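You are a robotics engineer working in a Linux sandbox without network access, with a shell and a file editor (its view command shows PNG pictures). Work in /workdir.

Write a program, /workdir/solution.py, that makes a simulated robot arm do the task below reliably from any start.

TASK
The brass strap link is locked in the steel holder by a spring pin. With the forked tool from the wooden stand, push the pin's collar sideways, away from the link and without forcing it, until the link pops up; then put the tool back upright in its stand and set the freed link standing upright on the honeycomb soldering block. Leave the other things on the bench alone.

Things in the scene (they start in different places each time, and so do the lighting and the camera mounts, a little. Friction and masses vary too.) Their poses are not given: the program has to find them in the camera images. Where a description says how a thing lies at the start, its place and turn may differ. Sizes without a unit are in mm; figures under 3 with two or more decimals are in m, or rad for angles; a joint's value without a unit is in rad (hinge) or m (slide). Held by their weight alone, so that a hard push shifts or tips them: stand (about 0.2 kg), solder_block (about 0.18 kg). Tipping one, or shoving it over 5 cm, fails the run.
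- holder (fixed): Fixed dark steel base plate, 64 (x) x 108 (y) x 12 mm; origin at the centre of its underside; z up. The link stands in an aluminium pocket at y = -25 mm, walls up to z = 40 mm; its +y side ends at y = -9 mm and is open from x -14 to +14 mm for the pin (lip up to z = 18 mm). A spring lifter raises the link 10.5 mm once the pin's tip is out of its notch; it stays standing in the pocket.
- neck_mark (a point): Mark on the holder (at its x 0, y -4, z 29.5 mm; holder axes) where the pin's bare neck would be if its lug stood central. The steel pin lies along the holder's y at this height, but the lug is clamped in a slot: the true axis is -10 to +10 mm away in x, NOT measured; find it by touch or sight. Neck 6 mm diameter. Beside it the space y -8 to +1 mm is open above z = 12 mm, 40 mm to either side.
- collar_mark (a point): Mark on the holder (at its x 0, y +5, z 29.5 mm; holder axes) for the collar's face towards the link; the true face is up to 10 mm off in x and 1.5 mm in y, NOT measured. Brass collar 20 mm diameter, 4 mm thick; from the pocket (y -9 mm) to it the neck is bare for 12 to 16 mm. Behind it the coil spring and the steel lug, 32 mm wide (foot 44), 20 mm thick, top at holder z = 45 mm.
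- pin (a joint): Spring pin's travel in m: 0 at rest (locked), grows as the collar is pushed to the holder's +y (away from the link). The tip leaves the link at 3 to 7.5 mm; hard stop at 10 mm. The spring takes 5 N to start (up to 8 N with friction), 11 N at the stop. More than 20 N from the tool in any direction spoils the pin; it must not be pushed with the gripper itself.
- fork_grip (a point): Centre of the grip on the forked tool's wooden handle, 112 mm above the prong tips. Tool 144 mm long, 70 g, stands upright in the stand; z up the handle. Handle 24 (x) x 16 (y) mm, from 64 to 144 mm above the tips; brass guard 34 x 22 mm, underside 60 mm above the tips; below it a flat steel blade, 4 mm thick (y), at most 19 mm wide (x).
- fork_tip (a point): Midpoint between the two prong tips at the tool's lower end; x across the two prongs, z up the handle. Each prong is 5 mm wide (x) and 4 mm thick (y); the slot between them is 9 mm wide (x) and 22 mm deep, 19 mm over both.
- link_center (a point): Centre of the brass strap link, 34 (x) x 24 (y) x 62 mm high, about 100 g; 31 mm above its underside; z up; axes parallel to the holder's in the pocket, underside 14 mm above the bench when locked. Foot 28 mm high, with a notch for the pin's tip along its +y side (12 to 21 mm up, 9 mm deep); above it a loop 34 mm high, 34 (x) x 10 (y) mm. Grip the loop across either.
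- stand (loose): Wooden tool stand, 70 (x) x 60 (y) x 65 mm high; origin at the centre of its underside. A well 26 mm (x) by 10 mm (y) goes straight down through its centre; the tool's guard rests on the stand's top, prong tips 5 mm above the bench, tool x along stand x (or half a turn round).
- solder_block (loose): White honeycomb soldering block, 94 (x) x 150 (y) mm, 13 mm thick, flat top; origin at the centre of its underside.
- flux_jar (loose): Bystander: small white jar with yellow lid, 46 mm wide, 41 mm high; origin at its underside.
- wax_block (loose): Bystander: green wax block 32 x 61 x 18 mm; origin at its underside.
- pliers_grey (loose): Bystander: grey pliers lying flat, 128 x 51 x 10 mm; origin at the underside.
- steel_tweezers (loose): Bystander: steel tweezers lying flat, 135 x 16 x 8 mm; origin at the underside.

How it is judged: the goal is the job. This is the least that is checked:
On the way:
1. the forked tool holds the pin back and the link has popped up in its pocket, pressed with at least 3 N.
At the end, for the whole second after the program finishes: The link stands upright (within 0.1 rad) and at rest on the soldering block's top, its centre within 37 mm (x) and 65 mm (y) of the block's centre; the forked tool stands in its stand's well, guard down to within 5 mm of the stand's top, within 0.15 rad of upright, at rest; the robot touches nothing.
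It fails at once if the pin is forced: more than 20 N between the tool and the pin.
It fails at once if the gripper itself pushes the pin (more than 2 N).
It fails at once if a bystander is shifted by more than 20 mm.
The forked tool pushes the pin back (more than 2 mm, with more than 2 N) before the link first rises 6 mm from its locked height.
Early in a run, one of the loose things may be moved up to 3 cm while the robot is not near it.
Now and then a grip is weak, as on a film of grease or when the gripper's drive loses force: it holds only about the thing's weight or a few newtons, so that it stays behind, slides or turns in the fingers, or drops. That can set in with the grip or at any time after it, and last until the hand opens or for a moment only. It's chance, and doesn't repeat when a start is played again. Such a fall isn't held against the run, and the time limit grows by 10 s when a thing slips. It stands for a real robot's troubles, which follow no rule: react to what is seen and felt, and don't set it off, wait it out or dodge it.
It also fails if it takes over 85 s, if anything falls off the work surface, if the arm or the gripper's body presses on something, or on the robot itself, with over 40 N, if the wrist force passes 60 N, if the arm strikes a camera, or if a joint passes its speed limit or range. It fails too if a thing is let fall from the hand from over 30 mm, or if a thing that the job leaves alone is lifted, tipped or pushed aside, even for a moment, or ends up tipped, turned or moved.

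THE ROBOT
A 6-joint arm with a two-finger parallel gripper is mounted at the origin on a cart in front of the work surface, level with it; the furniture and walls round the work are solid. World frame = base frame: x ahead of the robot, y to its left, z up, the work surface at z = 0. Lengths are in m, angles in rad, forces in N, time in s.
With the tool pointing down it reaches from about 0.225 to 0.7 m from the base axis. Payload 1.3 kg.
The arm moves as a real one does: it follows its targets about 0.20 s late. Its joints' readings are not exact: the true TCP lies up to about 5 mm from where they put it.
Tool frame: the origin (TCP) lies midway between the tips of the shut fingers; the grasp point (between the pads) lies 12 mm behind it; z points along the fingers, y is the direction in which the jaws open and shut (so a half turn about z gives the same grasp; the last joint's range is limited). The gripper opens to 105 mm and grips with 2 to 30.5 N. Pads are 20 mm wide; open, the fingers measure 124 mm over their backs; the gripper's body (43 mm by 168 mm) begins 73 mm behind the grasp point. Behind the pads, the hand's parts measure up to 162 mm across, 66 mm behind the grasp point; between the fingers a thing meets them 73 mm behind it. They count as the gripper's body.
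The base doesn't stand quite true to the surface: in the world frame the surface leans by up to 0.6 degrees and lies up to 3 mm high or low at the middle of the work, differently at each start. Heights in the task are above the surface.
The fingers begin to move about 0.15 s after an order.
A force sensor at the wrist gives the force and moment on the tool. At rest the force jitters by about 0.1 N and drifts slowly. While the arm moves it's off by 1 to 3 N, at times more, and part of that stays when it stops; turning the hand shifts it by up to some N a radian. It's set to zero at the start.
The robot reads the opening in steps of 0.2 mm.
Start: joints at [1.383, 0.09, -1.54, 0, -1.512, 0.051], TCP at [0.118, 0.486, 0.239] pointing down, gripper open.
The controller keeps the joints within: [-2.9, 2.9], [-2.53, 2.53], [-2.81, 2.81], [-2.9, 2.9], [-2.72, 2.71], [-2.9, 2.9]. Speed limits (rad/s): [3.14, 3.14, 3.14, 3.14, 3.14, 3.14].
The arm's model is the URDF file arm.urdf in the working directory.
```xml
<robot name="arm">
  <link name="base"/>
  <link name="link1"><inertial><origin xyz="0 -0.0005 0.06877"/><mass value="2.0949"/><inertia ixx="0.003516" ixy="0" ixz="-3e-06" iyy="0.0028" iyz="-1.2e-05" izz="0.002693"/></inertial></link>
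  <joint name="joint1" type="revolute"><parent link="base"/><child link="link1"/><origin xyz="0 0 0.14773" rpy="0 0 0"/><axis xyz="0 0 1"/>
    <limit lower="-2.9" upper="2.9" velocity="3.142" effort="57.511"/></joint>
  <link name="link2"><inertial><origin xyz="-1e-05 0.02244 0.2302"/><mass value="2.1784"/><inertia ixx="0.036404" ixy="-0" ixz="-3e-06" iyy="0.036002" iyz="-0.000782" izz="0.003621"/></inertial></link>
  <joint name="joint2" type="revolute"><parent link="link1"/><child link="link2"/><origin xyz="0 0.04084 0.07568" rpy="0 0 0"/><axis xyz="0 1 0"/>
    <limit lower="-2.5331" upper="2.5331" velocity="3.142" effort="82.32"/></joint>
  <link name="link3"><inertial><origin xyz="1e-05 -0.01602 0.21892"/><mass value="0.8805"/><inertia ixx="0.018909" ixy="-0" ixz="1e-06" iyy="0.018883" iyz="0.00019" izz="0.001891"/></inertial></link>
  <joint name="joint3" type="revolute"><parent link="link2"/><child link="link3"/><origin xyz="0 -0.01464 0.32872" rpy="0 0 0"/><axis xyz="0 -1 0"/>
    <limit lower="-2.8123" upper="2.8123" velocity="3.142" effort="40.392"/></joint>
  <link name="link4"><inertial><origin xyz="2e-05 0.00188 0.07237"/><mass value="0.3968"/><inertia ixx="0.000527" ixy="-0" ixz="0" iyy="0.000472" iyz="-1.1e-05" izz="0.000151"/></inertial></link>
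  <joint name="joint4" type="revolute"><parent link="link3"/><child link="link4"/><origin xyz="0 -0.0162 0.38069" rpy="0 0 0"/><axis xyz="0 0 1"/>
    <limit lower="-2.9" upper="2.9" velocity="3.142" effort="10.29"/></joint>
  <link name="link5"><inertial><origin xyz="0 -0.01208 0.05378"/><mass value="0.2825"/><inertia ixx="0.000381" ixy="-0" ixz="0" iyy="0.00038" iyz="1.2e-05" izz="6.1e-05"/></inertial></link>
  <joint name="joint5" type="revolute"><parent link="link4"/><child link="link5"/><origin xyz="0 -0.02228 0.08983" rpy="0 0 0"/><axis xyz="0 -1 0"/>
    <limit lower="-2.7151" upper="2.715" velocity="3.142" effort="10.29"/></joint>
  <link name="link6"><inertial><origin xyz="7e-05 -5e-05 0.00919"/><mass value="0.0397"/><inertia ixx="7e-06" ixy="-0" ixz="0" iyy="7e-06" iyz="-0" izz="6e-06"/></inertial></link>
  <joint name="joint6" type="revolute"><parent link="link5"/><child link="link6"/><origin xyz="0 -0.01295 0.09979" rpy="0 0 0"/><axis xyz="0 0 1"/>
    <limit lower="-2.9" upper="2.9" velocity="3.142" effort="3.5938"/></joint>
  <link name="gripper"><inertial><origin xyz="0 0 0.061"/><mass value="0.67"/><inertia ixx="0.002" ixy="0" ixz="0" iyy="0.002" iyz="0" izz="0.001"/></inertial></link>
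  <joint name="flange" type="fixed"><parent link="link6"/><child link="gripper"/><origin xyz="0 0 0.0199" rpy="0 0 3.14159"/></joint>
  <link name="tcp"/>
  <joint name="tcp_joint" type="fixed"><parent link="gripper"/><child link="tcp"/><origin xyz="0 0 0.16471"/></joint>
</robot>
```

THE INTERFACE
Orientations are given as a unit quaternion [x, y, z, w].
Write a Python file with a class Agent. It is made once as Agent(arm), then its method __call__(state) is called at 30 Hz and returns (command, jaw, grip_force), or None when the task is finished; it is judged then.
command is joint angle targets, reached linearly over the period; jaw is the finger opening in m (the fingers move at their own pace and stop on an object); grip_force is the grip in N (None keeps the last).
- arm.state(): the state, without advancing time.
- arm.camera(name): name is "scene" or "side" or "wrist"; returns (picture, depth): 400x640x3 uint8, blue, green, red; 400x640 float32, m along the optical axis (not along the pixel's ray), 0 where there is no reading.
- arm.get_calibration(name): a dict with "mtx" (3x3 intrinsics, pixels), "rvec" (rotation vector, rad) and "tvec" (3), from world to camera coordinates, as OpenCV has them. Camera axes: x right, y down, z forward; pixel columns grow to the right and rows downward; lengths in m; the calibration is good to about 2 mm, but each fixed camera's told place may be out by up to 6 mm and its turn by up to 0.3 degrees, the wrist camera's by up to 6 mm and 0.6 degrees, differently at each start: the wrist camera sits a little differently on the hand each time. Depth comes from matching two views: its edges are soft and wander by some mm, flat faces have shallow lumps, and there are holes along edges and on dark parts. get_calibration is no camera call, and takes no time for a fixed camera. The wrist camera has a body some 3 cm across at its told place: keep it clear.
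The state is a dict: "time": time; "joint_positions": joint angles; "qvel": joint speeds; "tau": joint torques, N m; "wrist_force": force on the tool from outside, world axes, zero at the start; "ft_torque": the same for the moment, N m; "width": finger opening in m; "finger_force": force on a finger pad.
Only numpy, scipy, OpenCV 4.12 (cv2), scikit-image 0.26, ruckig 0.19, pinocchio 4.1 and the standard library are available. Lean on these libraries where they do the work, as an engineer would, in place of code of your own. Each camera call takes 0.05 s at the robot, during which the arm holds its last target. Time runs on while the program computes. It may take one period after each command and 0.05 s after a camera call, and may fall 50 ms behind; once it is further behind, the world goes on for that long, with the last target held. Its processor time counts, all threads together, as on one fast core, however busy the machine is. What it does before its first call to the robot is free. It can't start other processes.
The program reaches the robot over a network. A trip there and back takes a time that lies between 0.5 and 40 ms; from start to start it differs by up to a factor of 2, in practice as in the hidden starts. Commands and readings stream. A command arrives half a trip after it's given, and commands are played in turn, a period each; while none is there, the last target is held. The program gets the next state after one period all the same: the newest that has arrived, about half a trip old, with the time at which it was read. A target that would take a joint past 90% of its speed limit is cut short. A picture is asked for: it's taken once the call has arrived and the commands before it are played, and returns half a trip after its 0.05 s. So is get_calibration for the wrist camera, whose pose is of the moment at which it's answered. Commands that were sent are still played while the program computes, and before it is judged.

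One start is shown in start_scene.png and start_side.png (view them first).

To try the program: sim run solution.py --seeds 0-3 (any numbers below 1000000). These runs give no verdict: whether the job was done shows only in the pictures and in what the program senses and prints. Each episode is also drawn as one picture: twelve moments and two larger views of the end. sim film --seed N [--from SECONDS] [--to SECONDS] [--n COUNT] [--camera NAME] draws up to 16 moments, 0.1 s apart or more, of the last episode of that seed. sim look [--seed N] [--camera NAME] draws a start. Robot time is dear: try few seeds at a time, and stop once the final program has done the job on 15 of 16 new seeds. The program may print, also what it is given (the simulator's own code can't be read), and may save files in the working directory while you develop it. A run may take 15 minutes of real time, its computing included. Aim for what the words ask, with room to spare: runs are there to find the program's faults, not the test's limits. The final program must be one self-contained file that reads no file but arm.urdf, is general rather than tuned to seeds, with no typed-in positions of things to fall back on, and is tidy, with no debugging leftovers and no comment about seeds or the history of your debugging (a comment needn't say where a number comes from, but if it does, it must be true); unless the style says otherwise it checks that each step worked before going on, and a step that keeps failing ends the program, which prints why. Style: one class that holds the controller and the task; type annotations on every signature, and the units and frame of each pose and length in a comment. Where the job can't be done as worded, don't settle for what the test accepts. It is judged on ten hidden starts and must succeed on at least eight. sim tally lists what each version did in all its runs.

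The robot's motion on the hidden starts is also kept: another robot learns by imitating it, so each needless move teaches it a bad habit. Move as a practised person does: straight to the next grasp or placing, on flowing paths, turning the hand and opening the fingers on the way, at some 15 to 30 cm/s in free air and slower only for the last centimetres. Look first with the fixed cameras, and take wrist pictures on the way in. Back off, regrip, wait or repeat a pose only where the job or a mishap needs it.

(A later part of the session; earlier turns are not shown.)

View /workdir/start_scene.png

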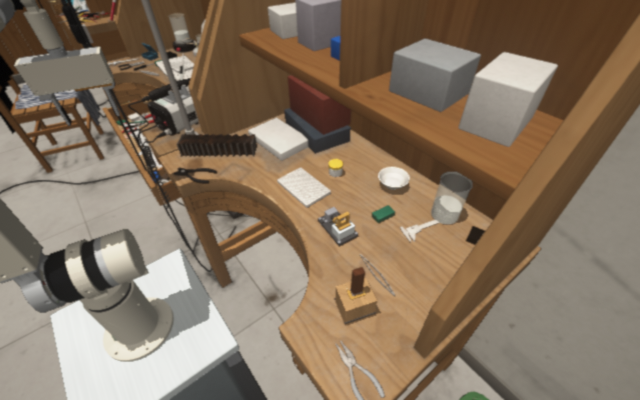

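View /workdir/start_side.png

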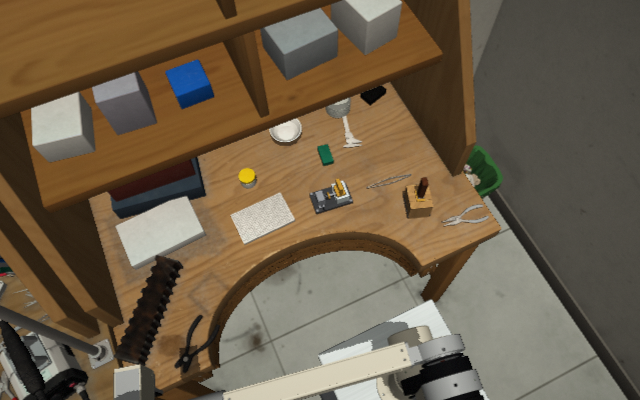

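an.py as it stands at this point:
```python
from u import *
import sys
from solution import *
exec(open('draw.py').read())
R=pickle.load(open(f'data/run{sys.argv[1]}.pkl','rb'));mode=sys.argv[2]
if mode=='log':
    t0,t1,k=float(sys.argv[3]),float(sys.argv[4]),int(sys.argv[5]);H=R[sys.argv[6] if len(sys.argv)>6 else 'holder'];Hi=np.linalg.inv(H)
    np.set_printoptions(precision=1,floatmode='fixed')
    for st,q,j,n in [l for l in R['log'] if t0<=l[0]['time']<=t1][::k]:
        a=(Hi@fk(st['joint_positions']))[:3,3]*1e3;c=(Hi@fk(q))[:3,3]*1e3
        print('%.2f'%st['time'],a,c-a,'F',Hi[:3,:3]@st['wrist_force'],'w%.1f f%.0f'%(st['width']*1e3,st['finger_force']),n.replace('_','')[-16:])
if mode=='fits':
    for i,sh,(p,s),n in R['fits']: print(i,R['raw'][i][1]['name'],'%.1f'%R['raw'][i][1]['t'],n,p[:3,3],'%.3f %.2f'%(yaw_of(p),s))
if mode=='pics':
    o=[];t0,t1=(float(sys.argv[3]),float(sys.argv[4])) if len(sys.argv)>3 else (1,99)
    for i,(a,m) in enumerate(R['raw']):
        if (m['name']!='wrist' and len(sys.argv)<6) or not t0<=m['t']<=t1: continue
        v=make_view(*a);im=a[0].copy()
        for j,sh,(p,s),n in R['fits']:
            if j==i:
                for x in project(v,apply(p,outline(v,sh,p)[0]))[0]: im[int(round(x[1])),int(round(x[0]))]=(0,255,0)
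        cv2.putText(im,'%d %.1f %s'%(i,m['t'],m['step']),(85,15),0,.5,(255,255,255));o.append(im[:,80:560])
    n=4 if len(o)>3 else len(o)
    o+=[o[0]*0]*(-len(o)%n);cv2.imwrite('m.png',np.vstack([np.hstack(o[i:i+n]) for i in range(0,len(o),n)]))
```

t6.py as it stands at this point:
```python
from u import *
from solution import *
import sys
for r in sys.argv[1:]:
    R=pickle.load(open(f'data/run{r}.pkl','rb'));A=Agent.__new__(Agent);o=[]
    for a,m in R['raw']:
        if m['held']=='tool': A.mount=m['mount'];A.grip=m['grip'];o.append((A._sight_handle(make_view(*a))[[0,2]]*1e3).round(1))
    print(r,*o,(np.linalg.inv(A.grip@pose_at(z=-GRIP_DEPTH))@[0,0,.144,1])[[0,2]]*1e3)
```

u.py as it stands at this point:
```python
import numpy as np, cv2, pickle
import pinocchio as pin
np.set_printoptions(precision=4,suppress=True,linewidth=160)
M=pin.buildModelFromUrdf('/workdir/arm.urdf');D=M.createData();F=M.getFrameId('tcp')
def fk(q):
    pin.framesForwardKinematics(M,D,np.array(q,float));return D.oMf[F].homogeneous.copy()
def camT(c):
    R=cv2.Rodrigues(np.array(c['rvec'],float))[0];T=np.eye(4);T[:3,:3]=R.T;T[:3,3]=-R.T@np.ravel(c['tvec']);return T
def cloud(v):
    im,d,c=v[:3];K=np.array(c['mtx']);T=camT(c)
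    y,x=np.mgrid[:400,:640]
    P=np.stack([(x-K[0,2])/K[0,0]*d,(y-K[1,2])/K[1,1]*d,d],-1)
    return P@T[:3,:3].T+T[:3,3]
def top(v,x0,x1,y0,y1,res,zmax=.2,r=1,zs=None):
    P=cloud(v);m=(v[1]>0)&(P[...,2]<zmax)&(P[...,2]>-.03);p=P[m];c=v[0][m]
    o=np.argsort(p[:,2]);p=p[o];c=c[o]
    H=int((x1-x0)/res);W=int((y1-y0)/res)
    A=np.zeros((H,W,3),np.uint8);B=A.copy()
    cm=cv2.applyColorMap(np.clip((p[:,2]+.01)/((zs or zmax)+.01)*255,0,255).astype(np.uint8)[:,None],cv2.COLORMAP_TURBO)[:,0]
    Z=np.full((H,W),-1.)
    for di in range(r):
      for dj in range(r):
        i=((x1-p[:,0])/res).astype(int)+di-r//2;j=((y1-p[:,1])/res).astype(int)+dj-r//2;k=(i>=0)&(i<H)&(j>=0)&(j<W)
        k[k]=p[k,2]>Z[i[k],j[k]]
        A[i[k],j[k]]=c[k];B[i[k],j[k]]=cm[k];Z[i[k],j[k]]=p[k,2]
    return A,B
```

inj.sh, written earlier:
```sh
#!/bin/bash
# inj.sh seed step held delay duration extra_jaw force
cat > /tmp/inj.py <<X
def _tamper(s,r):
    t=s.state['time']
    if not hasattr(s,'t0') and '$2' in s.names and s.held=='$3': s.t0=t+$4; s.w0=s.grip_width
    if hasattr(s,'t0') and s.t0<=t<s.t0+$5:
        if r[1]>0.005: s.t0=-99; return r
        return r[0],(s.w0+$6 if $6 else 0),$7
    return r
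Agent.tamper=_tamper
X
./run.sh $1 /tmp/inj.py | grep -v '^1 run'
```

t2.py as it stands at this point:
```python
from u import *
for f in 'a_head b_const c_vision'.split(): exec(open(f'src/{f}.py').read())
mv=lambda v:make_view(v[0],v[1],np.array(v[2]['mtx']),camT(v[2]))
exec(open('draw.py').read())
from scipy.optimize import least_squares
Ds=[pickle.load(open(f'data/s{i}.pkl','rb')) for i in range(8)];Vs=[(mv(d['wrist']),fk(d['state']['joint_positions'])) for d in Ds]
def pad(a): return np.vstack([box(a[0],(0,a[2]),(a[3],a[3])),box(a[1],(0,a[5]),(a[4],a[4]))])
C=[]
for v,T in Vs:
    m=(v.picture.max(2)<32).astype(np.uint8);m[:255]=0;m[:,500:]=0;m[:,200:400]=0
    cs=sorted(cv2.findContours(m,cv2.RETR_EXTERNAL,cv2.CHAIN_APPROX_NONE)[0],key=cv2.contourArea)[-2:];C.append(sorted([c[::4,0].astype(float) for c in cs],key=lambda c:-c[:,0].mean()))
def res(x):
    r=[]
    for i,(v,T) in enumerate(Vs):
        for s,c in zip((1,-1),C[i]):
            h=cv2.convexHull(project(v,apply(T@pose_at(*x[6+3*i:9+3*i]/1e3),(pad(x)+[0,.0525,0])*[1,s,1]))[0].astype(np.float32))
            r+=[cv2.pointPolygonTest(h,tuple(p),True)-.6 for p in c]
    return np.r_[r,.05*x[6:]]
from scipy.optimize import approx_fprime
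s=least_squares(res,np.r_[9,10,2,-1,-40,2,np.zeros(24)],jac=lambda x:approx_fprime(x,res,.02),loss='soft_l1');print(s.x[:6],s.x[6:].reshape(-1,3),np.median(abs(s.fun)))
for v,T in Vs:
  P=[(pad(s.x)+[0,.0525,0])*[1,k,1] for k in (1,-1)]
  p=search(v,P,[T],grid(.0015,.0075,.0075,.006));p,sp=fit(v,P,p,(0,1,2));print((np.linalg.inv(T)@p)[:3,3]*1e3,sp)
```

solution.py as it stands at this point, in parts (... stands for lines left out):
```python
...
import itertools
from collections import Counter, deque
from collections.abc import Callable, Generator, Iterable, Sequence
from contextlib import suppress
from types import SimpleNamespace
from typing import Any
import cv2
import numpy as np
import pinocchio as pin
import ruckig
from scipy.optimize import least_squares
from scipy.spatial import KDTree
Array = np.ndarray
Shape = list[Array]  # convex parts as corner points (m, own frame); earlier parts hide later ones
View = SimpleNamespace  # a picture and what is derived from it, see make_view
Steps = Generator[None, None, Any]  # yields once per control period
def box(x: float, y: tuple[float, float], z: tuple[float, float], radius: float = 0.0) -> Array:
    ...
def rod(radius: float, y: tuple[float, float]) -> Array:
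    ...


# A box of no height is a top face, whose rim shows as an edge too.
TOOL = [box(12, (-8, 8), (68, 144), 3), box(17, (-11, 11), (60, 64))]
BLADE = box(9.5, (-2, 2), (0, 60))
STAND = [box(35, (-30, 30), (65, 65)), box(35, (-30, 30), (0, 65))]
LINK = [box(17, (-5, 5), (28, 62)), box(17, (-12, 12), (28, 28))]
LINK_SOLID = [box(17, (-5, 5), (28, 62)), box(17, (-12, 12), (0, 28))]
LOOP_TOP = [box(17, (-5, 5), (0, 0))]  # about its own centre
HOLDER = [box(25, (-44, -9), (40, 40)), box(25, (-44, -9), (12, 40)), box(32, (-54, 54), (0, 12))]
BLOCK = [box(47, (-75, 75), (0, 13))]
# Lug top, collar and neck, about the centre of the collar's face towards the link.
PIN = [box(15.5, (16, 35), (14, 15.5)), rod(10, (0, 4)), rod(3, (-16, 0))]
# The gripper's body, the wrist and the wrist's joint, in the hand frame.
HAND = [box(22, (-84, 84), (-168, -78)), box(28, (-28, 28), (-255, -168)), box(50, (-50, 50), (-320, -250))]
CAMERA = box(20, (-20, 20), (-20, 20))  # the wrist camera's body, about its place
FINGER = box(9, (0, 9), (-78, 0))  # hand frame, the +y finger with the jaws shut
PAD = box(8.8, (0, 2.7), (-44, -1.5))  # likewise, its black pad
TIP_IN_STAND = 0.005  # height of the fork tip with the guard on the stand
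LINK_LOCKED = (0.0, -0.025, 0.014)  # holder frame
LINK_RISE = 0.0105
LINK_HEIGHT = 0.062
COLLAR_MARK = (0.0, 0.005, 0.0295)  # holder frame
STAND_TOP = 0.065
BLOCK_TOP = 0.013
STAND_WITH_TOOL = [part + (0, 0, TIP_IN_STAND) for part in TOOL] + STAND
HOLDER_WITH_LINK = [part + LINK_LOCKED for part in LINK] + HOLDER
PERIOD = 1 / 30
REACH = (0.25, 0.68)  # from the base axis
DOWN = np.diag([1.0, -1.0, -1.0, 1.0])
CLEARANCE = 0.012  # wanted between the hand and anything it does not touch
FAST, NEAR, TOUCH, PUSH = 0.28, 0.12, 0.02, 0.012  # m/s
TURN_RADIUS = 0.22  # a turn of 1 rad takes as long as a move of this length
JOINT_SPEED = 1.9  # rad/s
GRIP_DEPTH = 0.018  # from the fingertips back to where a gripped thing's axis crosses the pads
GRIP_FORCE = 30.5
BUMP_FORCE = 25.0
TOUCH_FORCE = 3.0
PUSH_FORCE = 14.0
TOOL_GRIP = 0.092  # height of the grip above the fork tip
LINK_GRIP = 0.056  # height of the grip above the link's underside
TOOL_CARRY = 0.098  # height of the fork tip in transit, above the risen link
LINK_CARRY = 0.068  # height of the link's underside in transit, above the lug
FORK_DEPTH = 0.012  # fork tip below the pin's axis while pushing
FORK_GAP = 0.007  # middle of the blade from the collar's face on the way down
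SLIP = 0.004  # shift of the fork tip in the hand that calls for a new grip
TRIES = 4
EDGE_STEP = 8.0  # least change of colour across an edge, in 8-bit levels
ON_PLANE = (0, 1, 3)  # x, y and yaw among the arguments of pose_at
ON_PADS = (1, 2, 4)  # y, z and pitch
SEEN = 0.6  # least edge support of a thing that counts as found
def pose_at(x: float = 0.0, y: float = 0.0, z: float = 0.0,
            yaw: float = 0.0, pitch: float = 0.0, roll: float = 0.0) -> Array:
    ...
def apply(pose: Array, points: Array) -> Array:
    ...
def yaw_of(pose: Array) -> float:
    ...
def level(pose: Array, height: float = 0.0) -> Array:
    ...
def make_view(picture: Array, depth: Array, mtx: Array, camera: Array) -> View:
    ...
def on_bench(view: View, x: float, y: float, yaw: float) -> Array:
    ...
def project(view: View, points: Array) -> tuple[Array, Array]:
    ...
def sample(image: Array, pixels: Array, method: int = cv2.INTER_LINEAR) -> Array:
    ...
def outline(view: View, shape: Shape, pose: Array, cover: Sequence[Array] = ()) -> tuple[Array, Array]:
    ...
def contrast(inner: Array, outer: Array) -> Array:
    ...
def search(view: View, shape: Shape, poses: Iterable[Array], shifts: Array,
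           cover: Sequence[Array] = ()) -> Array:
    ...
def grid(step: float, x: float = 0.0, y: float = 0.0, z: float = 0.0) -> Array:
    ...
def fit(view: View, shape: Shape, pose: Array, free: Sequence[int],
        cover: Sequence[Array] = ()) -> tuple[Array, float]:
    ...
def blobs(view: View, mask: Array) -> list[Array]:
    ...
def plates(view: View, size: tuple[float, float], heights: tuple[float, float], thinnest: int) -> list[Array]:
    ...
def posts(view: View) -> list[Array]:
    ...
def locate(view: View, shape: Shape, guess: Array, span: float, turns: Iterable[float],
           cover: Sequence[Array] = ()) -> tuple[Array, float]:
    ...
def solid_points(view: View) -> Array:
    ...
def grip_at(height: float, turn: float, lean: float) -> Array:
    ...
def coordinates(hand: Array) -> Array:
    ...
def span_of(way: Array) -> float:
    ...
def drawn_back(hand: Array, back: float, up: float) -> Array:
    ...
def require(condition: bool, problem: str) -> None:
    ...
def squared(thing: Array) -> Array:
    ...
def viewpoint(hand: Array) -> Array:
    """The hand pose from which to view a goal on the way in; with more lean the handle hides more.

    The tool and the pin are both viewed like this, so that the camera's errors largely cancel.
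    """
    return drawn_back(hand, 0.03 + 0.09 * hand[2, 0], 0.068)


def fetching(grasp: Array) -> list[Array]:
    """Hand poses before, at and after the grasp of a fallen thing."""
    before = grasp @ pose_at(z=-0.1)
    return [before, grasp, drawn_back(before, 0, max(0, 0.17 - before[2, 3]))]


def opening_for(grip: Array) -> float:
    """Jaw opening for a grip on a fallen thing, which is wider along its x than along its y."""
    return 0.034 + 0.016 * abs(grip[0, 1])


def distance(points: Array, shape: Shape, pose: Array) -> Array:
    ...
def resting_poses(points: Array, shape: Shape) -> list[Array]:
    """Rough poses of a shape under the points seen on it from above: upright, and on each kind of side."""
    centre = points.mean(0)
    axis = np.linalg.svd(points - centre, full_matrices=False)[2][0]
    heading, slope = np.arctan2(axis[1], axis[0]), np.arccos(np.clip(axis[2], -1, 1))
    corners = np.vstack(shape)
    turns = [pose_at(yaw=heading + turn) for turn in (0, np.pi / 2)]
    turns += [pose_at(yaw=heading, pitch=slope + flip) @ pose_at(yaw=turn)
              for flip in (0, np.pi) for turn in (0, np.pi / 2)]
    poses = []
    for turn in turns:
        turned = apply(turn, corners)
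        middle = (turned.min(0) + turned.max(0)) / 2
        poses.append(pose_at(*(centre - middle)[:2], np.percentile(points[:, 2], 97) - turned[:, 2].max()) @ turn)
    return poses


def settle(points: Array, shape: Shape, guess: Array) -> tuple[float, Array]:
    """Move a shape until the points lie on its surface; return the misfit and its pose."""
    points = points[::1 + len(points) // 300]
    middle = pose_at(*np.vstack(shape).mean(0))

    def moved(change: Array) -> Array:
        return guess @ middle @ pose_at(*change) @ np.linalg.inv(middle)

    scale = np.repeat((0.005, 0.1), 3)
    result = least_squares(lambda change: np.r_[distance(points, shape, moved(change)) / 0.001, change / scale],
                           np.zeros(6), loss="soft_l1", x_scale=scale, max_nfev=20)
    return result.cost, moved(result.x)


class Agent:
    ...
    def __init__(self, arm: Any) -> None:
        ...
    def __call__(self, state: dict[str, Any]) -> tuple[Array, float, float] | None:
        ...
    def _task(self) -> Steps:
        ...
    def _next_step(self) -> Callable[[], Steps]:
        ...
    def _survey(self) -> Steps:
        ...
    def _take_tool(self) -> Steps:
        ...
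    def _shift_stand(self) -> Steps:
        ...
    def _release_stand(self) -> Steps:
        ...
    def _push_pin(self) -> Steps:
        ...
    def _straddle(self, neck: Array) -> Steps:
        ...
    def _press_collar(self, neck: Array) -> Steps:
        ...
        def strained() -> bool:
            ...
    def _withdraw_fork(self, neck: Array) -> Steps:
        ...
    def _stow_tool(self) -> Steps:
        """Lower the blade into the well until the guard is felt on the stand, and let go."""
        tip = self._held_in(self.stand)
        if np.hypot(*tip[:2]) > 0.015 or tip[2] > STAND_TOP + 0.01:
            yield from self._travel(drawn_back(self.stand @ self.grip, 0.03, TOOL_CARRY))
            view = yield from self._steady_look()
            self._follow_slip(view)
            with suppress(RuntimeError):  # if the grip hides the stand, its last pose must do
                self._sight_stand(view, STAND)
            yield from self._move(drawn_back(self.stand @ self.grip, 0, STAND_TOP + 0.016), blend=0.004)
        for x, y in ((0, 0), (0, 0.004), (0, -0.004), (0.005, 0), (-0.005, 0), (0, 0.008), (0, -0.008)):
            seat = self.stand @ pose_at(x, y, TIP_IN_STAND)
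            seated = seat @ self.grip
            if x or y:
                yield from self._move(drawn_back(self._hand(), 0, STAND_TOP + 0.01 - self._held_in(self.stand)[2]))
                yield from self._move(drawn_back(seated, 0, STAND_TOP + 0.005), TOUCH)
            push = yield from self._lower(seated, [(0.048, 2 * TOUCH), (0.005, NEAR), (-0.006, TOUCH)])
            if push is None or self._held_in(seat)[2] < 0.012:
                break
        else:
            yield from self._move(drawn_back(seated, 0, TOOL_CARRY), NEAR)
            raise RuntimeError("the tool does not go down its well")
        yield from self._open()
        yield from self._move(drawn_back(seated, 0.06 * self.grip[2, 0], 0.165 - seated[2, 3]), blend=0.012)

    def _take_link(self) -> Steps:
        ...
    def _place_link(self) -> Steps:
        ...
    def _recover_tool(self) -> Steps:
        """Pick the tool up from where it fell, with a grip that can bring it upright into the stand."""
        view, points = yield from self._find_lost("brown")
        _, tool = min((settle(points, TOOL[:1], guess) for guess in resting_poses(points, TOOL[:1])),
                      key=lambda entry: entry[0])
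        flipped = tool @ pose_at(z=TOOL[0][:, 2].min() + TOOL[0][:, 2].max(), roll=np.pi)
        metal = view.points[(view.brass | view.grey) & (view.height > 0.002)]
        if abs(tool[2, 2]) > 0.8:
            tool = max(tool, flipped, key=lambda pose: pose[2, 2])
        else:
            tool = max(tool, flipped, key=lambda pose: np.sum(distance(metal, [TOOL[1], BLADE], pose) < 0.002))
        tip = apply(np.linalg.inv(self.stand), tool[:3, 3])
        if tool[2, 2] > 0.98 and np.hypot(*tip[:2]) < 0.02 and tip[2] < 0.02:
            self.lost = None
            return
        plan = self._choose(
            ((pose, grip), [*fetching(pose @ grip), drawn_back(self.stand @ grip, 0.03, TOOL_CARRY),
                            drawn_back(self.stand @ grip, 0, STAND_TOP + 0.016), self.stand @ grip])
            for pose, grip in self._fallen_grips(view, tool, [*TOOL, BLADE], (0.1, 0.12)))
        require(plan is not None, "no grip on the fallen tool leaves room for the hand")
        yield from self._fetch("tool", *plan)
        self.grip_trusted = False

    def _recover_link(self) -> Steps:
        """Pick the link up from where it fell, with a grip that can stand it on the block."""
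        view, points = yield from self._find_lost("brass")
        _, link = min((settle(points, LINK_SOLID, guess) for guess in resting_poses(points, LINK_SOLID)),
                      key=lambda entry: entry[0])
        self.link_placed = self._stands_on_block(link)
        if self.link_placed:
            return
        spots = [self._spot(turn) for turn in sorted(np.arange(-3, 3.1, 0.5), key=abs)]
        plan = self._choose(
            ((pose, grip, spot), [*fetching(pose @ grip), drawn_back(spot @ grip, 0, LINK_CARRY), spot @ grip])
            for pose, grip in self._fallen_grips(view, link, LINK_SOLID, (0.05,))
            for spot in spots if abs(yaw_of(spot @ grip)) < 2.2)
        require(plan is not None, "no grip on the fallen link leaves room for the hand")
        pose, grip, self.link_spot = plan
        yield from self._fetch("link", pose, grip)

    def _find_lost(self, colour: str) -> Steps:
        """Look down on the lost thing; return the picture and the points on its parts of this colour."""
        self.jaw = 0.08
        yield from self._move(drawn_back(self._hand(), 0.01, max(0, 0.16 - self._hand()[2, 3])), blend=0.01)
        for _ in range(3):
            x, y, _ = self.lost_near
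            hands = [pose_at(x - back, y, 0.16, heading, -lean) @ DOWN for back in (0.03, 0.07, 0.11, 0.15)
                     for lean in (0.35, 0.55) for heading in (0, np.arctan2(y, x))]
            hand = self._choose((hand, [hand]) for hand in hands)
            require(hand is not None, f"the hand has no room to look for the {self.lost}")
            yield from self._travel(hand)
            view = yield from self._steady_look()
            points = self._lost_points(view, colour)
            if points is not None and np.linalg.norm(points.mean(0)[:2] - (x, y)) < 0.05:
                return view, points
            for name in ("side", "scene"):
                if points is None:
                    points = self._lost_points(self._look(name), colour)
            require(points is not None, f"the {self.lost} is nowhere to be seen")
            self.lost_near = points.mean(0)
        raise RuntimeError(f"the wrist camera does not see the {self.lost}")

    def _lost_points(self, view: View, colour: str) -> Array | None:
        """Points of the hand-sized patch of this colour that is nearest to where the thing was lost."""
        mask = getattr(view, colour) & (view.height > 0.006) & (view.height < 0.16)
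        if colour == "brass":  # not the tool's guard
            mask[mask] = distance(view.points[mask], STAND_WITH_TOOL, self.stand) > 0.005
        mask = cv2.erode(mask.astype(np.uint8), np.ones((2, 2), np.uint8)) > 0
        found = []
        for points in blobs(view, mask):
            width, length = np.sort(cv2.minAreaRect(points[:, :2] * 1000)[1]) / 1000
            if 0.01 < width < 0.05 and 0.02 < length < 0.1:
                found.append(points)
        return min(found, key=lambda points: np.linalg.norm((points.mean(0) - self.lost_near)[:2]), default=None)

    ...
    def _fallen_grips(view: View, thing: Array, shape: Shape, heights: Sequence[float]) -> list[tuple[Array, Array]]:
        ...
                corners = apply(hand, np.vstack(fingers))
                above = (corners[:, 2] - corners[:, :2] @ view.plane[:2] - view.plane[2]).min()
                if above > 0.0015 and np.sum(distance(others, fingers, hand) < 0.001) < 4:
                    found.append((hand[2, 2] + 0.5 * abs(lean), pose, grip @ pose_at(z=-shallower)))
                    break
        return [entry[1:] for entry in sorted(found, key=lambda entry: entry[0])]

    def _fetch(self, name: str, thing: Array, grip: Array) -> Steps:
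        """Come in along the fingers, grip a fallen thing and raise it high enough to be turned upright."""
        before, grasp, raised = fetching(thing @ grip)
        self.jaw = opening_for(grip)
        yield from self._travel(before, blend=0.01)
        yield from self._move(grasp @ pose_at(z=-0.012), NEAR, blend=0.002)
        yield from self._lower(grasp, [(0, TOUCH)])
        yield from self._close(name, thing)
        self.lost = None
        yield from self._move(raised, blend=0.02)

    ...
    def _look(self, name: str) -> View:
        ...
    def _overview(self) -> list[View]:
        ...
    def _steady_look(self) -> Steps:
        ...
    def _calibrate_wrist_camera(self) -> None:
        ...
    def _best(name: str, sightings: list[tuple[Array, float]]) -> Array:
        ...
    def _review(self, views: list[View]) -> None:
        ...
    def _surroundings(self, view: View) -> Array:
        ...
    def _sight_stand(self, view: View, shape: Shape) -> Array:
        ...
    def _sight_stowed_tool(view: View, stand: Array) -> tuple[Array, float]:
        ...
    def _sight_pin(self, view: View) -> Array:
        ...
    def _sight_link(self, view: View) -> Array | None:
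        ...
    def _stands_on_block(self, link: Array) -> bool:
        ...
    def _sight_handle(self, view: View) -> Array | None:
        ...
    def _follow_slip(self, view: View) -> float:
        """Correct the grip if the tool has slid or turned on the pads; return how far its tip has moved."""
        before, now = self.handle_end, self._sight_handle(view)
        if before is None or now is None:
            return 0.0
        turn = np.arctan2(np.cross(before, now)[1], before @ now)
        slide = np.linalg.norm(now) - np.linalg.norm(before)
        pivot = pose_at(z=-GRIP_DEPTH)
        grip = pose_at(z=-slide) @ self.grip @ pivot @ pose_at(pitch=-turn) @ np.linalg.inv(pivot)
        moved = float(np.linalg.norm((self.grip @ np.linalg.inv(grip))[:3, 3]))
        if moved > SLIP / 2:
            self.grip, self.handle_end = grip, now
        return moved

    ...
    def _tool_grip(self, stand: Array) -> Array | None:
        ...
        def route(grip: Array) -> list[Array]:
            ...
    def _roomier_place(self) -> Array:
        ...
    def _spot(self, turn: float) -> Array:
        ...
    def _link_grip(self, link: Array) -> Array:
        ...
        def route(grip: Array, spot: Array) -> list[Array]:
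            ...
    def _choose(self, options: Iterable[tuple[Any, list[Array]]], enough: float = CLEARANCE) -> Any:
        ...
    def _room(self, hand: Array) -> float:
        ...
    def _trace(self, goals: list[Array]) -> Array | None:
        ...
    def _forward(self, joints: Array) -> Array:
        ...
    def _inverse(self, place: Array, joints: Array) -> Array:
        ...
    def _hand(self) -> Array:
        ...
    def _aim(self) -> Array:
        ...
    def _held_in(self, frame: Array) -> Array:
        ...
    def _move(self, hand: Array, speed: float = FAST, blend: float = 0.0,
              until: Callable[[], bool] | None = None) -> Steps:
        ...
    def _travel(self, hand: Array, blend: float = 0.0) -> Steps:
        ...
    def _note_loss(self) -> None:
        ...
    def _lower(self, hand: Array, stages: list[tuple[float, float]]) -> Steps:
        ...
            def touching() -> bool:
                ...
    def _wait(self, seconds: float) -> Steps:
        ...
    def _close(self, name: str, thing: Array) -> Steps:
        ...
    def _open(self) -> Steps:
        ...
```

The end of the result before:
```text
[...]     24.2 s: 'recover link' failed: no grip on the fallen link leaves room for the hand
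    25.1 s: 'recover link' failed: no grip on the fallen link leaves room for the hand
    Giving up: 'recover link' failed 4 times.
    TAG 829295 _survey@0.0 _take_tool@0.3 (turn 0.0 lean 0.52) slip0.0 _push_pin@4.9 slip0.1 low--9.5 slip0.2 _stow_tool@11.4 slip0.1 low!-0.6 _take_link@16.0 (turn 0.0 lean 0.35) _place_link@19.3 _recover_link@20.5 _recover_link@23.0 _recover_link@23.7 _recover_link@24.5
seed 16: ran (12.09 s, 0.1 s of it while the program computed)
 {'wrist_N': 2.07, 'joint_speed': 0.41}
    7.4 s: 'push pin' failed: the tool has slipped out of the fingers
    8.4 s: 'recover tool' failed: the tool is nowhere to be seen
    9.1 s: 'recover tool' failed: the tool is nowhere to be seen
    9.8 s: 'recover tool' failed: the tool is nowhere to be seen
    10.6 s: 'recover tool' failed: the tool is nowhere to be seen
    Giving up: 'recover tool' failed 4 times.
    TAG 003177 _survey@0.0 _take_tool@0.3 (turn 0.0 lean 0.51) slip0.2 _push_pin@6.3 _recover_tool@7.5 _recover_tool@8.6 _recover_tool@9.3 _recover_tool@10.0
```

```bash
cd /workdir; python an.py 13 pics 4.9 7.6; cp m.png a.png; python an.py 15 pics 20.5 22.6; cp m.png b.png; python t6.py 13; python -c "
import cv2,numpy as np
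a=np.hstack([cv2.imread('a.png'),cv2.imread('b.png')]);c=np.hstack([cv2.imread('pics/run15.png')[675:],cv2.imread('pics/run16.png')[675:]])
cv2.imwrite('m.png',np.vstack([cv2.resize(x,(1920,int(x.shape[0]*1920/x.shape[1]))) for x in (a,c)]))"; sim film --seed 16 --from 6.9 --to 8.0 --n 8 --camera scene; python an.py 14 log 8.9 12.4 4
```

View /workdir/m.png

```text
13 [ 24.8 -43.7] [ 15.5 -25.1] [ 25.4 -43.4] [ 25.4 -43.4] [ 25.3 -43.5] [ 25.3 -43.4] [ 25.2 -43.5] [ 24.9739 -44.9352]
picture: /workdir/pics/part_0_16.png
8.91 [12.9 -2.3 97.3] [-0.1 -0.1 -2.5] F [ 0.0  0.0 -0.9] w16.0 f2 presscollar/move
9.04 [12.8 -2.2 95.5] [ 0.0  1.3 -0.7] F [ 0.1  0.5 -1.1] w16.0 f2 presscollar/move
9.18 [12.8 -1.8 94.9] [-0.0  2.5 -0.2] F [ 0.4  0.2 -0.6] w16.0 f2 presscollar/move
9.31 [12.7 -0.3 94.2] [0.1 2.6 0.6] F [-0.2  0.5 -0.5] w16.0 f2 presscollar/move
9.44 [12.6  1.0 93.5] [0.2 2.9 1.2] F [ 0.2 -0.8 -0.8] w16.0 f2 presscollar/move
9.57 [12.5  2.4 92.9] [0.3 3.1 1.9] F [ 0.0 -0.9 -0.4] w16.5 f2 presscollar/move
9.71 [12.4  4.1 93.0] [0.4 3.0 1.8] F [ 0.4 -1.1 -0.7] w17.4 f2 presscollar/move
9.84 [12.5  5.8 93.8] [-0.1 -0.4 -0.2] F [ 0.4 -1.3 -1.1] w18.2 f2 presscollar/wait
9.97 [12.6  6.4 94.0] [-0.1 -1.0 -0.4] F [ 0.1 -1.1 -1.0] w18.5 f2 presscollar/wait
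10.18 [12.6  6.4 94.0] [-0.1 -3.4 -0.4] F [ 0.2 -1.2 -1.0] w18.5 f2 ithdrawfork/move
10.31 [12.4  5.6 94.0] [ 0.1 -7.4 -0.4] F [ 0.4 -0.3 -1.1] w18.0 f2 ithdrawfork/move
10.44 [11.4  2.3 93.6] [ 1.1 -4.8 -1.6] F [-0.2 -0.1 -1.1] w16.5 f2 lower/lower/move
10.57 [11.8 -0.5 93.0] [ 0.7 -1.9 -3.7] F [ 0.7  0.1 -0.4] w16.0 f2 lower/lower/move
10.71 [11.8 -1.5 90.8] [ 0.7 -0.9 -4.1] F [ 0.2  0.2 -0.9] w16.0 f2 lower/lower/move
10.84 [13.1 -2.3 89.7] [-0.0  0.0 -0.0] F [-0.1  0.9  2.1] w16.0 f2 ithdrawfork/wait
10.97 [14.0 -2.6 89.8] [-0.9  0.3 -0.0] F [-0.4  0.5  3.2] w15.9 f31 ithdrawfork/wait
11.11 [13.7 -2.5 89.3] [-0.5  0.2  0.4] F [ 0.4  0.2 -0.0] w21.0 f0 ithdrawfork/wait
11.24 [13.5 -2.4 89.3] [-0.3  0.1  0.5] F [ 0.1  0.2 -0.0] w21.9 f0 ithdrawfork/wait
11.38 [13.3 -2.4 89.1] [-0.1  0.1  0.6] F [ 0.1  0.2 -0.2] w21.9 f0 ithdrawfork/wait
11.51 [13.2 -2.4 89.1] [-0.1  0.1  0.6] F [-0.0  0.2 -0.2] w15.9 f30 ithdrawfork/wait
11.64 [13.2 -2.4 89.1] [-0.1  0.1  0.7] F [ 0.2  0.4 -0.2] w15.9 f30 ithdrawfork/move
11.84 [13.2 -2.4 89.1] [-0.1  0.1  6.0] F [ 0.2  0.3 -0.0] w15.9 f30 ithdrawfork/move
11.97 [11.9 -2.1 89.7] [ 1.0 -0.2 25.5] F [ 0.3  0.1 -1.4] w15.9 f30 ithdrawfork/move
12.11 [10.8 -1.9 99.4] [ 2.0 -0.5 44.9] F [ 1.6  0.1 -2.2] w15.9 f30 ithdrawfork/move
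12.24 [ 11.2  -2.1 121.7] [ 1.4 -0.3 44.9] F [ 0.2  2.7 -1.1] w15.9 f30 
12.38 [ 11.9  -2.5 146.7] [-0.1  2.8 27.2] F [ 0.2  1.3 -0.8] w15.9 f30 tool/travel/move
```

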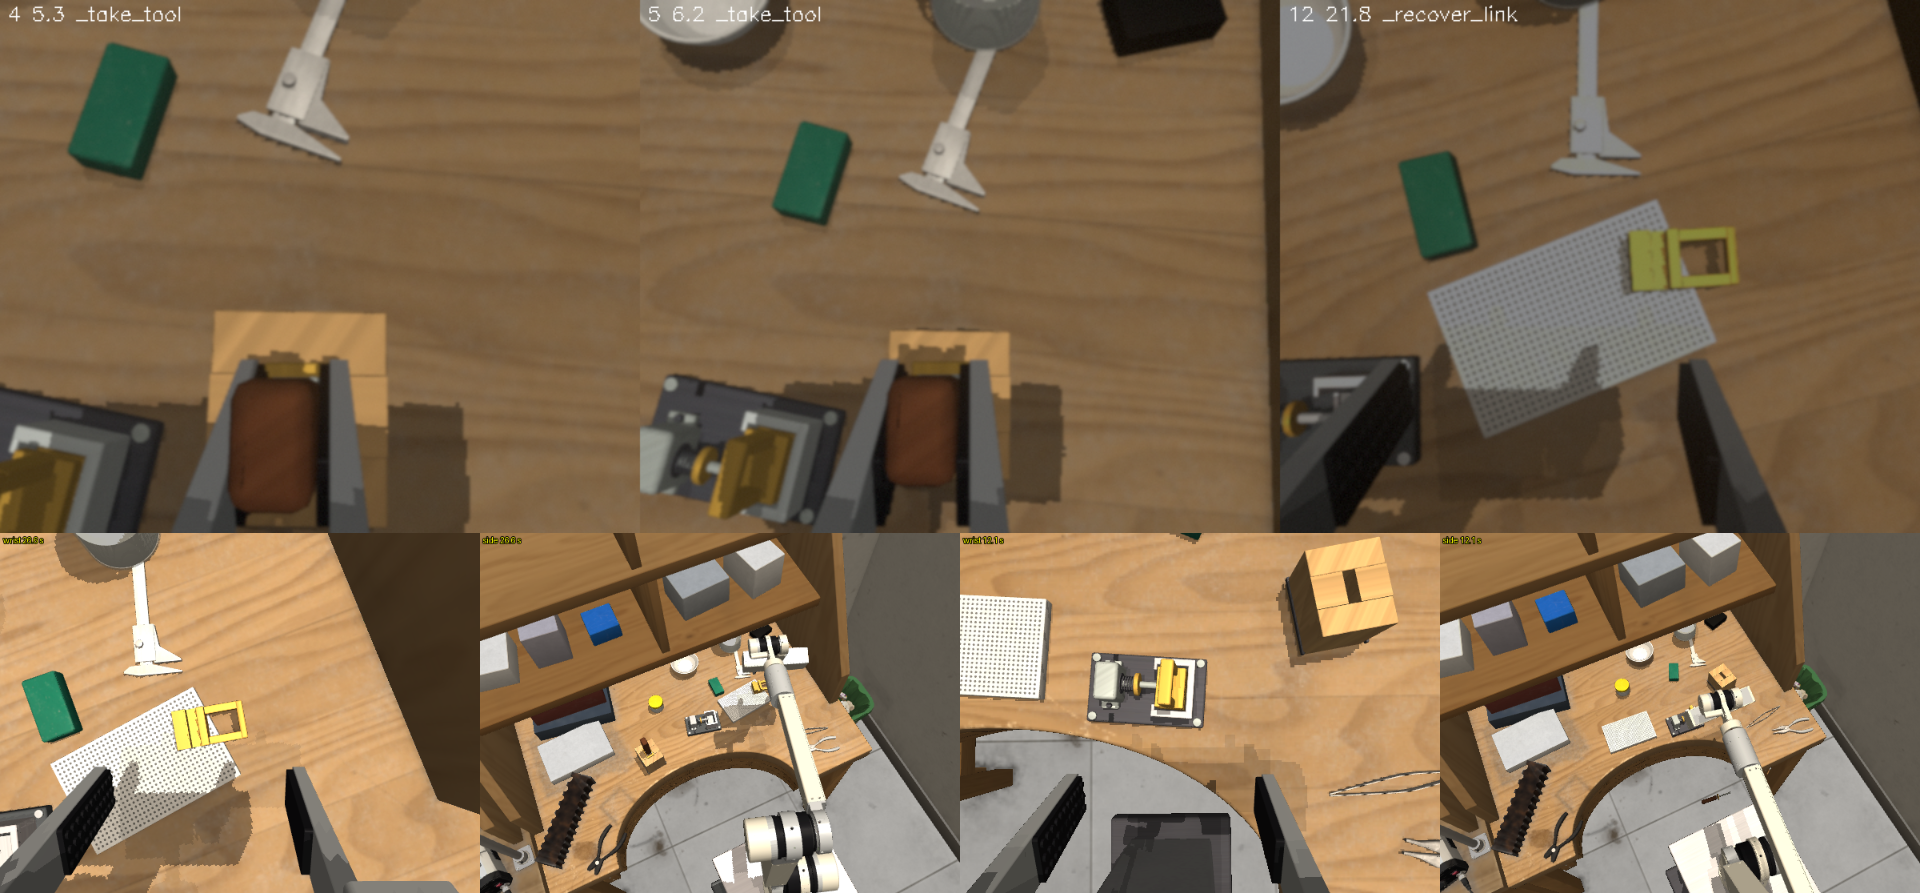

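```bash
cd /workdir; cat > rp.py <<'E'
from u import *
from solution import *
import sys,time
def load(r,t=99):
    R=pickle.load(open(f'data/run{r}.pkl','rb'));a,m=[x for x in R['raw'] if x[1]['name']=='wrist' and x[1]['t']<=t][-1]
    st=[l[0] for l in R['log'] if l[0]['time']<=m['t']][-1]
    A=Agent(SimpleNamespace(state=lambda:st));A.mount=m['mount'];A.holder,A.stand,A.block,A.obstacles=R['holder'],R['stand'],R['block'],R['obst'];A.link=A.holder@pose_at(*LINK_LOCKED);A.lost_near=A._hand()[:3,3]
    return A,make_view(*a),R
E
cat > t7.py <<'E'
from rp import *
A,v,R=load(15);A.link_freed=True;A.lost='link';p=A._lost_points(v,'brass');print(len(p),p.mean(0))
S=[settle(p,LINK_SOLID,g) for g in resting_poses(p,LINK_SOLID)]
for c,T in S: print(round(c),T[:3,3],T[:3,2],T[:3,0])
L=min(S,key=lambda e:e[0])[1]
for P,g in A._fallen_grips(v,L,LINK_SOLID,(.05,)):
    H=fetching(P@g);print(coordinates(g)[3:5],coordinates(P@g),[round(min(1,A._room(h))*1e3) for h in H],A._trace([coordinates(h) for h in H]) is not None,
      [(round(yaw_of(A._spot(t)@g),1),round(min(1,A._room(A._spot(t)@g))*1e3),A._trace([coordinates(A._spot(t)@g)]) is not None) for t in np.arange(-3,3.1,1)])
for r in [0,1,2,3,4,5,6,7,8,9,10,11,12,59]:
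    R=pickle.load(open(f'data/run{r}.pkl','rb'));print(r,[(round(s['time'],1),round(s['finger_force'])) for s,q,j,n in R['log'] if j==0 and 'close' not in n and s['finger_force']<26][:6])
E
python t7.py
```

```text
2320 [ 0.5664 -0.2087  0.0218]
539 [ 0.5615 -0.2272  0.0069] [0.191  0.6273 0.755 ] [-0.0598 -0.7603  0.6469]
353 [ 0.5588 -0.24    0.0031] [0.1181 0.8701 0.4785] [ 0.9869 -0.1561  0.0404]
824 [ 0.5701 -0.1858  0.0103] [-0.1651 -0.9859 -0.0265] [-0.0272  0.0314 -0.9991]
461 [ 0.5758 -0.1803  0.0151] [-0.2277 -0.9736 -0.0163] [ 0.9732 -0.227  -0.0372]
562 [ 0.5652 -0.238   0.0205] [-0.0462  0.997  -0.0628] [0.6596 0.0777 0.7476]
351 [ 0.5592 -0.2404  0.0223] [0.1473 0.989  0.0135] [ 0.989  -0.1471 -0.0161]
[ 1.5708 -1.    ] [ 0.5653 -0.1983  0.011   1.4332  0.5572  0.019 ] [-35, -3, -21] True [(-1.6, 31, True), (-0.6, 16, True), (0.4, 71, True), (1.4, -29, True), (2.4, 28, True), (-2.9, 28, True), (-1.9, 20, True)]
[-1.5708 -1.    ] [ 0.5653 -0.1983  0.011   1.4332  0.5572  0.019 ] [-35, -3, -21] True [(1.5, -29, True), (2.5, 24, True), (-2.8, 32, True), (-1.8, 26, True), (-0.8, 19, True), (0.2, 71, True), (1.2, -23, True)]
[ 1.5708 -1.2   ] [ 0.5656 -0.1958  0.0098  1.4291  0.3572  0.0172] [-18, -13, -20] True [(-1.6, 5, True), (-0.6, 0, True), (0.4, 57, True), (1.4, -34, True), (2.4, 11, False), (-2.9, 16, False), (-1.9, -1, True)]
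[-1.5708 -1.2   ] [ 0.5656 -0.1958  0.0098  1.4291  0.3572  0.0172] [-18, -13, -20] True [(1.5, -33, True), (2.5, 2, False), (-2.8, 26, False), (-1.8, 2, True), (-0.8, -1, True), (0.2, 57, True), (1.2, -35, True)]
[ 1.5708 -0.8   ] [ 0.565  -0.2005  0.0128  1.4384  0.7572  0.0222] [-34, 21, -34] True [(-1.6, 9, True), (-0.6, 30, True), (0.4, 83, True), (1.4, -5, True), (2.4, 36, True), (-2.9, 52, True), (-1.9, 9, True)]
[-1.5708  0.8   ] [ 0.565  -0.2005  0.0128 -1.7032 -0.7572 -0.0222] [-34, 53, -34] True [(1.5, 9, True), (2.5, 30, True), (-2.8, 55, True), (-1.8, -5, True), (-0.8, 36, True), (0.2, 24, True), (1.2, 9, True)]
[1.5708 0.8   ] [ 0.565  -0.2005  0.0128 -1.7032 -0.7572 -0.0222] [-34, 53, -34] True [(-1.6, -9, True), (-0.6, 50, True), (0.4, 43, True), (1.4, 10, True), (2.4, 25, True), (-2.9, 55, True), (-1.9, -7, True)]
[-1.5708 -0.8   ] [ 0.565  -0.2005  0.0128  1.4384  0.7572  0.0222] [-34, 21, -34] True [(1.5, -9, True), (2.5, 51, True), (-2.8, 51, True), (-1.8, 10, True), (-0.8, 38, True), (0.2, 83, True), (1.2, -7, True)]
0 []
1 []
2 []
3 []
4 []
5 []
6 []
7 []
8 [(19.4, 17), (19.5, 7), (19.5, 6)]
9 []
10 []
11 []
12 []
59 []
```

```bash
cd /workdir; cat > ed.py <<'E'
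def load(f):
    global s,name
    name=f'src/{f}.py';s=open(name).read()
def save(): open(name,'w').write(s)
def sub(a,b,new):
    global s
    i=s.index(a);j=s.index(b,i) if b else len(s);s=s[:i]+new+s[j:];save()
def rep(a,b):
    global s
    assert a in s,a; s=s.replace(a,b);save()
E
python - <<'E'
from ed import *
load('a_head')
sub("LINK_SOLID =","LOOP_TOP","""LINK_SOLID = [box(17, (-12, 12), (0, 28)), box(17, (-5, 5), (56, 62)),
              *(box(3, (-5, 5), (28, 56)) + (x, 0, 0) for x in (-0.014, 0.014))]  # foot, bar and posts
""")
load('c_vision')
sub("def fetching","def opening_for",'''def fetching(grasp: Array, inward: float) -> list[Array]:
    """Hand poses before, at and after the grasp of a fallen thing; the last is `inward` nearer the base."""
    x, y, z = grasp[:3, 3]
    shrink = inward / np.hypot(x, y)
    return [grasp @ pose_at(z=-0.05), grasp, drawn_back(grasp, 0, 0.035),
            pose_at(-shrink * x, -shrink * y, max(0.06, 0.13 - z)) @ grasp]


''')
sub("def settle",None,'''def settle(points: Array, shape: Shape, guess: Array) -> Array:
    """Move a shape from a guessed pose until the points lie on its surface."""
    points = points[::1 + len(points) // 300]
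    middle = pose_at(*np.vstack(shape).mean(0))

    def moved(change: Array) -> Array:
        return guess @ middle @ pose_at(*change) @ np.linalg.inv(middle)

    scale = np.repeat((0.005, 0.05), 3)
    result = least_squares(lambda change: np.r_[distance(points, shape, moved(change)) / 0.001, change / scale],
                           np.zeros(6), loss="cauchy", x_scale=scale, max_nfev=20)
    return moved(result.x)


def lying_pose(view: View, points: Array, shape: Shape) -> Array:
    """Pose of a shape that may lie any way up: of its fits to the points, the one that covers them best."""
    patch = np.zeros(view.depth.shape, np.uint8)
    patch[tuple(np.round(project(view, points)[0]).astype(int).T[::-1])] = 1
    patch = cv2.dilate(patch, np.ones((3, 3), np.uint8))

    def agreement(pose: Array) -> float:
        drawn = np.zeros_like(patch)
        for part in shape:
            pixels = np.round(project(view, apply(pose, part))[0]).astype(np.int32)
            cv2.fillConvexPoly(drawn, cv2.convexHull(pixels), 1)
        on_surface = np.mean(abs(distance(points, shape, pose)) < 0.002)
        return np.sum(drawn & patch) / np.sum(drawn | patch) + 0.3 * on_surface

    return max((settle(points, shape, guess) for guess in resting_poses(points, shape)), key=agreement)

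''')
rep('''    heading, slope = np.arctan2(axis[1], axis[0]), np.arccos(np.clip(axis[2], -1, 1))
''','''    heading, slope = np.arctan2(axis[1], axis[0]), np.arccos(np.clip(axis[2], -1, 1))
    centre = centre + axis * np.mean(np.percentile((points - centre) @ axis, (1, 99)))
''')
load('d_agent')
sub("        _, tool = min(","        flipped =","        tool = lying_pose(view, points, TOOL[:1])\n")
sub("        _, link = min(","        self.link_placed = self._stands","        link = lying_pose(view, points, LINK_SOLID)\n")
sub("        plan = self._choose(\n            ((pose, grip), [*fetching","        require(plan is not None, \"no grip on the fallen tool",'''        plan = self._choose(
            ((pose, grip, inward), [*fetching(pose @ grip, inward), drawn_back(self.stand @ grip, 0.03, TOOL_CARRY),
                                    drawn_back(self.stand @ grip, 0, STAND_TOP + 0.016), self.stand @ grip])
            for pose, grip in self._fallen_grips(view, tool, [*TOOL, BLADE], (0.1, 0.12)) for inward in (0, 0.09))
''')
sub("        plan = self._choose(\n            ((pose, grip, spot), [*fetching","    def _find_lost",'''        plan = self._choose(
            ((pose, grip, inward, spot),
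             [*fetching(pose @ grip, inward), drawn_back(spot @ grip, 0, LINK_CARRY - BLOCK_TOP), spot @ grip])
            for pose, grip in self._fallen_grips(view, link, LINK_SOLID, (0.05,)) for inward in (0, 0.09)
            for spot in spots if abs(yaw_of(spot @ grip)) < 2.2)
        require(plan is not None, "no grip on the fallen link leaves room for the hand")
        *pick, self.link_spot = plan
        yield from self._fetch("link", *pick)

''')
rep("sorted(np.arange(-3, 3.1, 0.5), key=abs)","sorted(np.arange(-1.5, 1.6, 0.5), key=abs)")
rep("thing: Array, grip: Array) -> Steps:\n        \"\"\"Come","thing: Array, grip: Array, inward: float) -> Steps:\n        \"\"\"Come")
rep("before, grasp, raised = fetching(thing @ grip)","before, grasp, lifted, raised = fetching(thing @ grip, inward)")
rep("        yield from self._move(raised,","        yield from self._move(lifted, NEAR, blend=0.015)\n        yield from self._move(raised,")
rep("mask.astype(np.uint8), np.ones((2, 2), np.uint8))","mask.astype(np.uint8), np.ones((3, 3), np.uint8))")
sub("        turn = np.arctan2(np.cross(before","        moved = float",'''        if abs(np.linalg.norm(now) - np.linalg.norm(before)) > 0.002:  # it has slid, hanging as before
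            grip = self.grip @ pose_at(*(before - now))
        else:
            turn = np.arctan2(np.cross(before, now)[1], before @ now)
            grip = self.grip @ pose_at(z=-GRIP_DEPTH, pitch=-turn) @ pose_at(z=GRIP_DEPTH)
''')
rep("((0, 0), (0, 0.004), (0, -0.004), (0.005, 0), (-0.005, 0), (0, 0.008), (0, -0.008)):\n            seat = self.stand @ pose_at(x, y, TIP_IN_STAND)\n",
"((0, 0), (0.004, 0), (-0.004, 0), (0.008, 0), (-0.008, 0), (0, 0.004), (0, -0.004)):\n            # x runs along the pads, which is the way that the tool can have shifted\n            seat = self.stand @ pose_at(*apply(pose_at(yaw=yaw_of(self.grip)), np.array([x, y, TIP_IN_STAND])))\n")
E
cat src/[a-d]_*.py > solution.py
cat > t7.py <<'E'
from rp import *
exec(open('draw.py').read())
A,v,R=load(sys.argv[1],float(sys.argv[3]) if len(sys.argv)>3 else 99);n=sys.argv[2];A.link_freed=n=='link';A.lost=n;p=A._lost_points(v,'brass' if n=='link' else 'brown');print(len(p),p.mean(0))
sh=LINK_SOLID if n=='link' else TOOL[:1]
L=lying_pose(v,p,sh);print(L[:3,3],L[:3,2],L[:3,0]);cv2.imwrite('m.png',np.hstack([draw(v,[(sh,L)],400),v.picture.astype(np.uint8)]))
def fl(c): return v,p;yield
def fe(n,pose,g,i): print('PLAN',pose[:3,2],coordinates(g),coordinates(pose@g),i,coordinates((A.link_spot if n=='link' else A.stand)@g));return;yield
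A._find_lost=fl;A._fetch=fe;t=time.process_time()
og=A._fallen_grips
def fg(*a):
    r=og(*a)
    if len(sys.argv)>4:
      for P,g in r: print(coordinates(g)[3:5],coordinates(P@g)[3:],[round(min(1,A._room(h))*1e3) for h in [*fetching(P@g,.09),drawn_back(A.stand@g,.03,.098),A.stand@g]],round(yaw_of(A.stand@g),1))
    return r
A._fallen_grips=fg
try: list(getattr(A,'_recover_'+n)())
except RuntimeError as e: print(e)
print(time.process_time()-t)
E
OMP_NUM_THREADS=1 python t7.py 15 link;  ./inj.sh 15 _place_link link 0.6 0.25 0.004 30;  ./inj.sh 10 _stow_tool tool 0.45 0.3 0.004 30
```

```text
2064 [ 0.567  -0.2076  0.0224]
[ 0.5681 -0.1805  0.0154] [-0.1157 -0.9932 -0.0115] [ 0.9933 -0.1157 -0.0054]
no grip on the fallen link leaves room for the hand
0.231627715
seed 15: ran (27.17 s, 1.07 s of it while the program computed)
 {'wrist_N': 9.57, 'joint_speed': 0.46}
    20.5 s: 'place link' failed: the link has slipped out of the fingers
    23.0 s: 'recover link' failed: no grip on the fallen link leaves room for the hand
    23.8 s: 'recover link' failed: no grip on the fallen link leaves room for the hand
    24.6 s: 'recover link' failed: no grip on the fallen link leaves room for the hand
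    25.5 s: 'recover link' failed: no grip on the fallen link leaves room for the hand
    Giving up: 'recover link' failed 4 times.
    TAG 829295 _survey@0.0 _take_tool@0.3 (turn 0.0 lean 0.52) slip0.4 _push_pin@4.9 slip0.1 low--9.5 slip0.3 _stow_tool@11.4 slip0.2 low!-0.6 _take_link@16.0 (turn 0.0 lean 0.35) _place_link@19.4 _recover_link@20.5 _recover_link@23.3 _recover_link@24.1 _recover_link@25.0
seed 10: ran (84.38 s, 0.79 s of it while the program computed)
 {'wrist_N': 16.25, 'joint_speed': 0.61}
    12.7 s: 'stow tool' failed: the tool has slipped out of the fingers
    28.3 s: 'take link' failed: the tool is not in its stand
    45.8 s: 'take link' failed: the tool is not in its stand
    62.7 s: 'take link' failed: the tool is not in its stand
    TAG 940429 _survey@0.0 _take_tool@0.3 (turn 0.0 lean 0.52) slip0.3 _push_pin@5.0 slip0.1 low--9.5 slip0.3 _stow_tool@11.7 _recover_tool@12.7 low-2.4 (turn -1.6 lean 1.20) _stow_tool@18.2 slip0.0 low!62.9 low!3.6 _take_link@26.0 _recover_tool@28.5 low-2.3 (turn -1.6 lean 1.00) _stow_tool@36.9 slip0.0 low--3.0 _take_link@43.7 _recover_tool@46.0 low-2.4 (turn -1.6 lean 1.20) _stow_tool@53.7 slip6.3 low--3.4 _take_link@60.3 _recover_tool@62.9 low-2.4 (turn -1.6 lean 1.20) _stow_tool@70.6 slip19.0 low!14.3 low!14.1 low!14.1
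```

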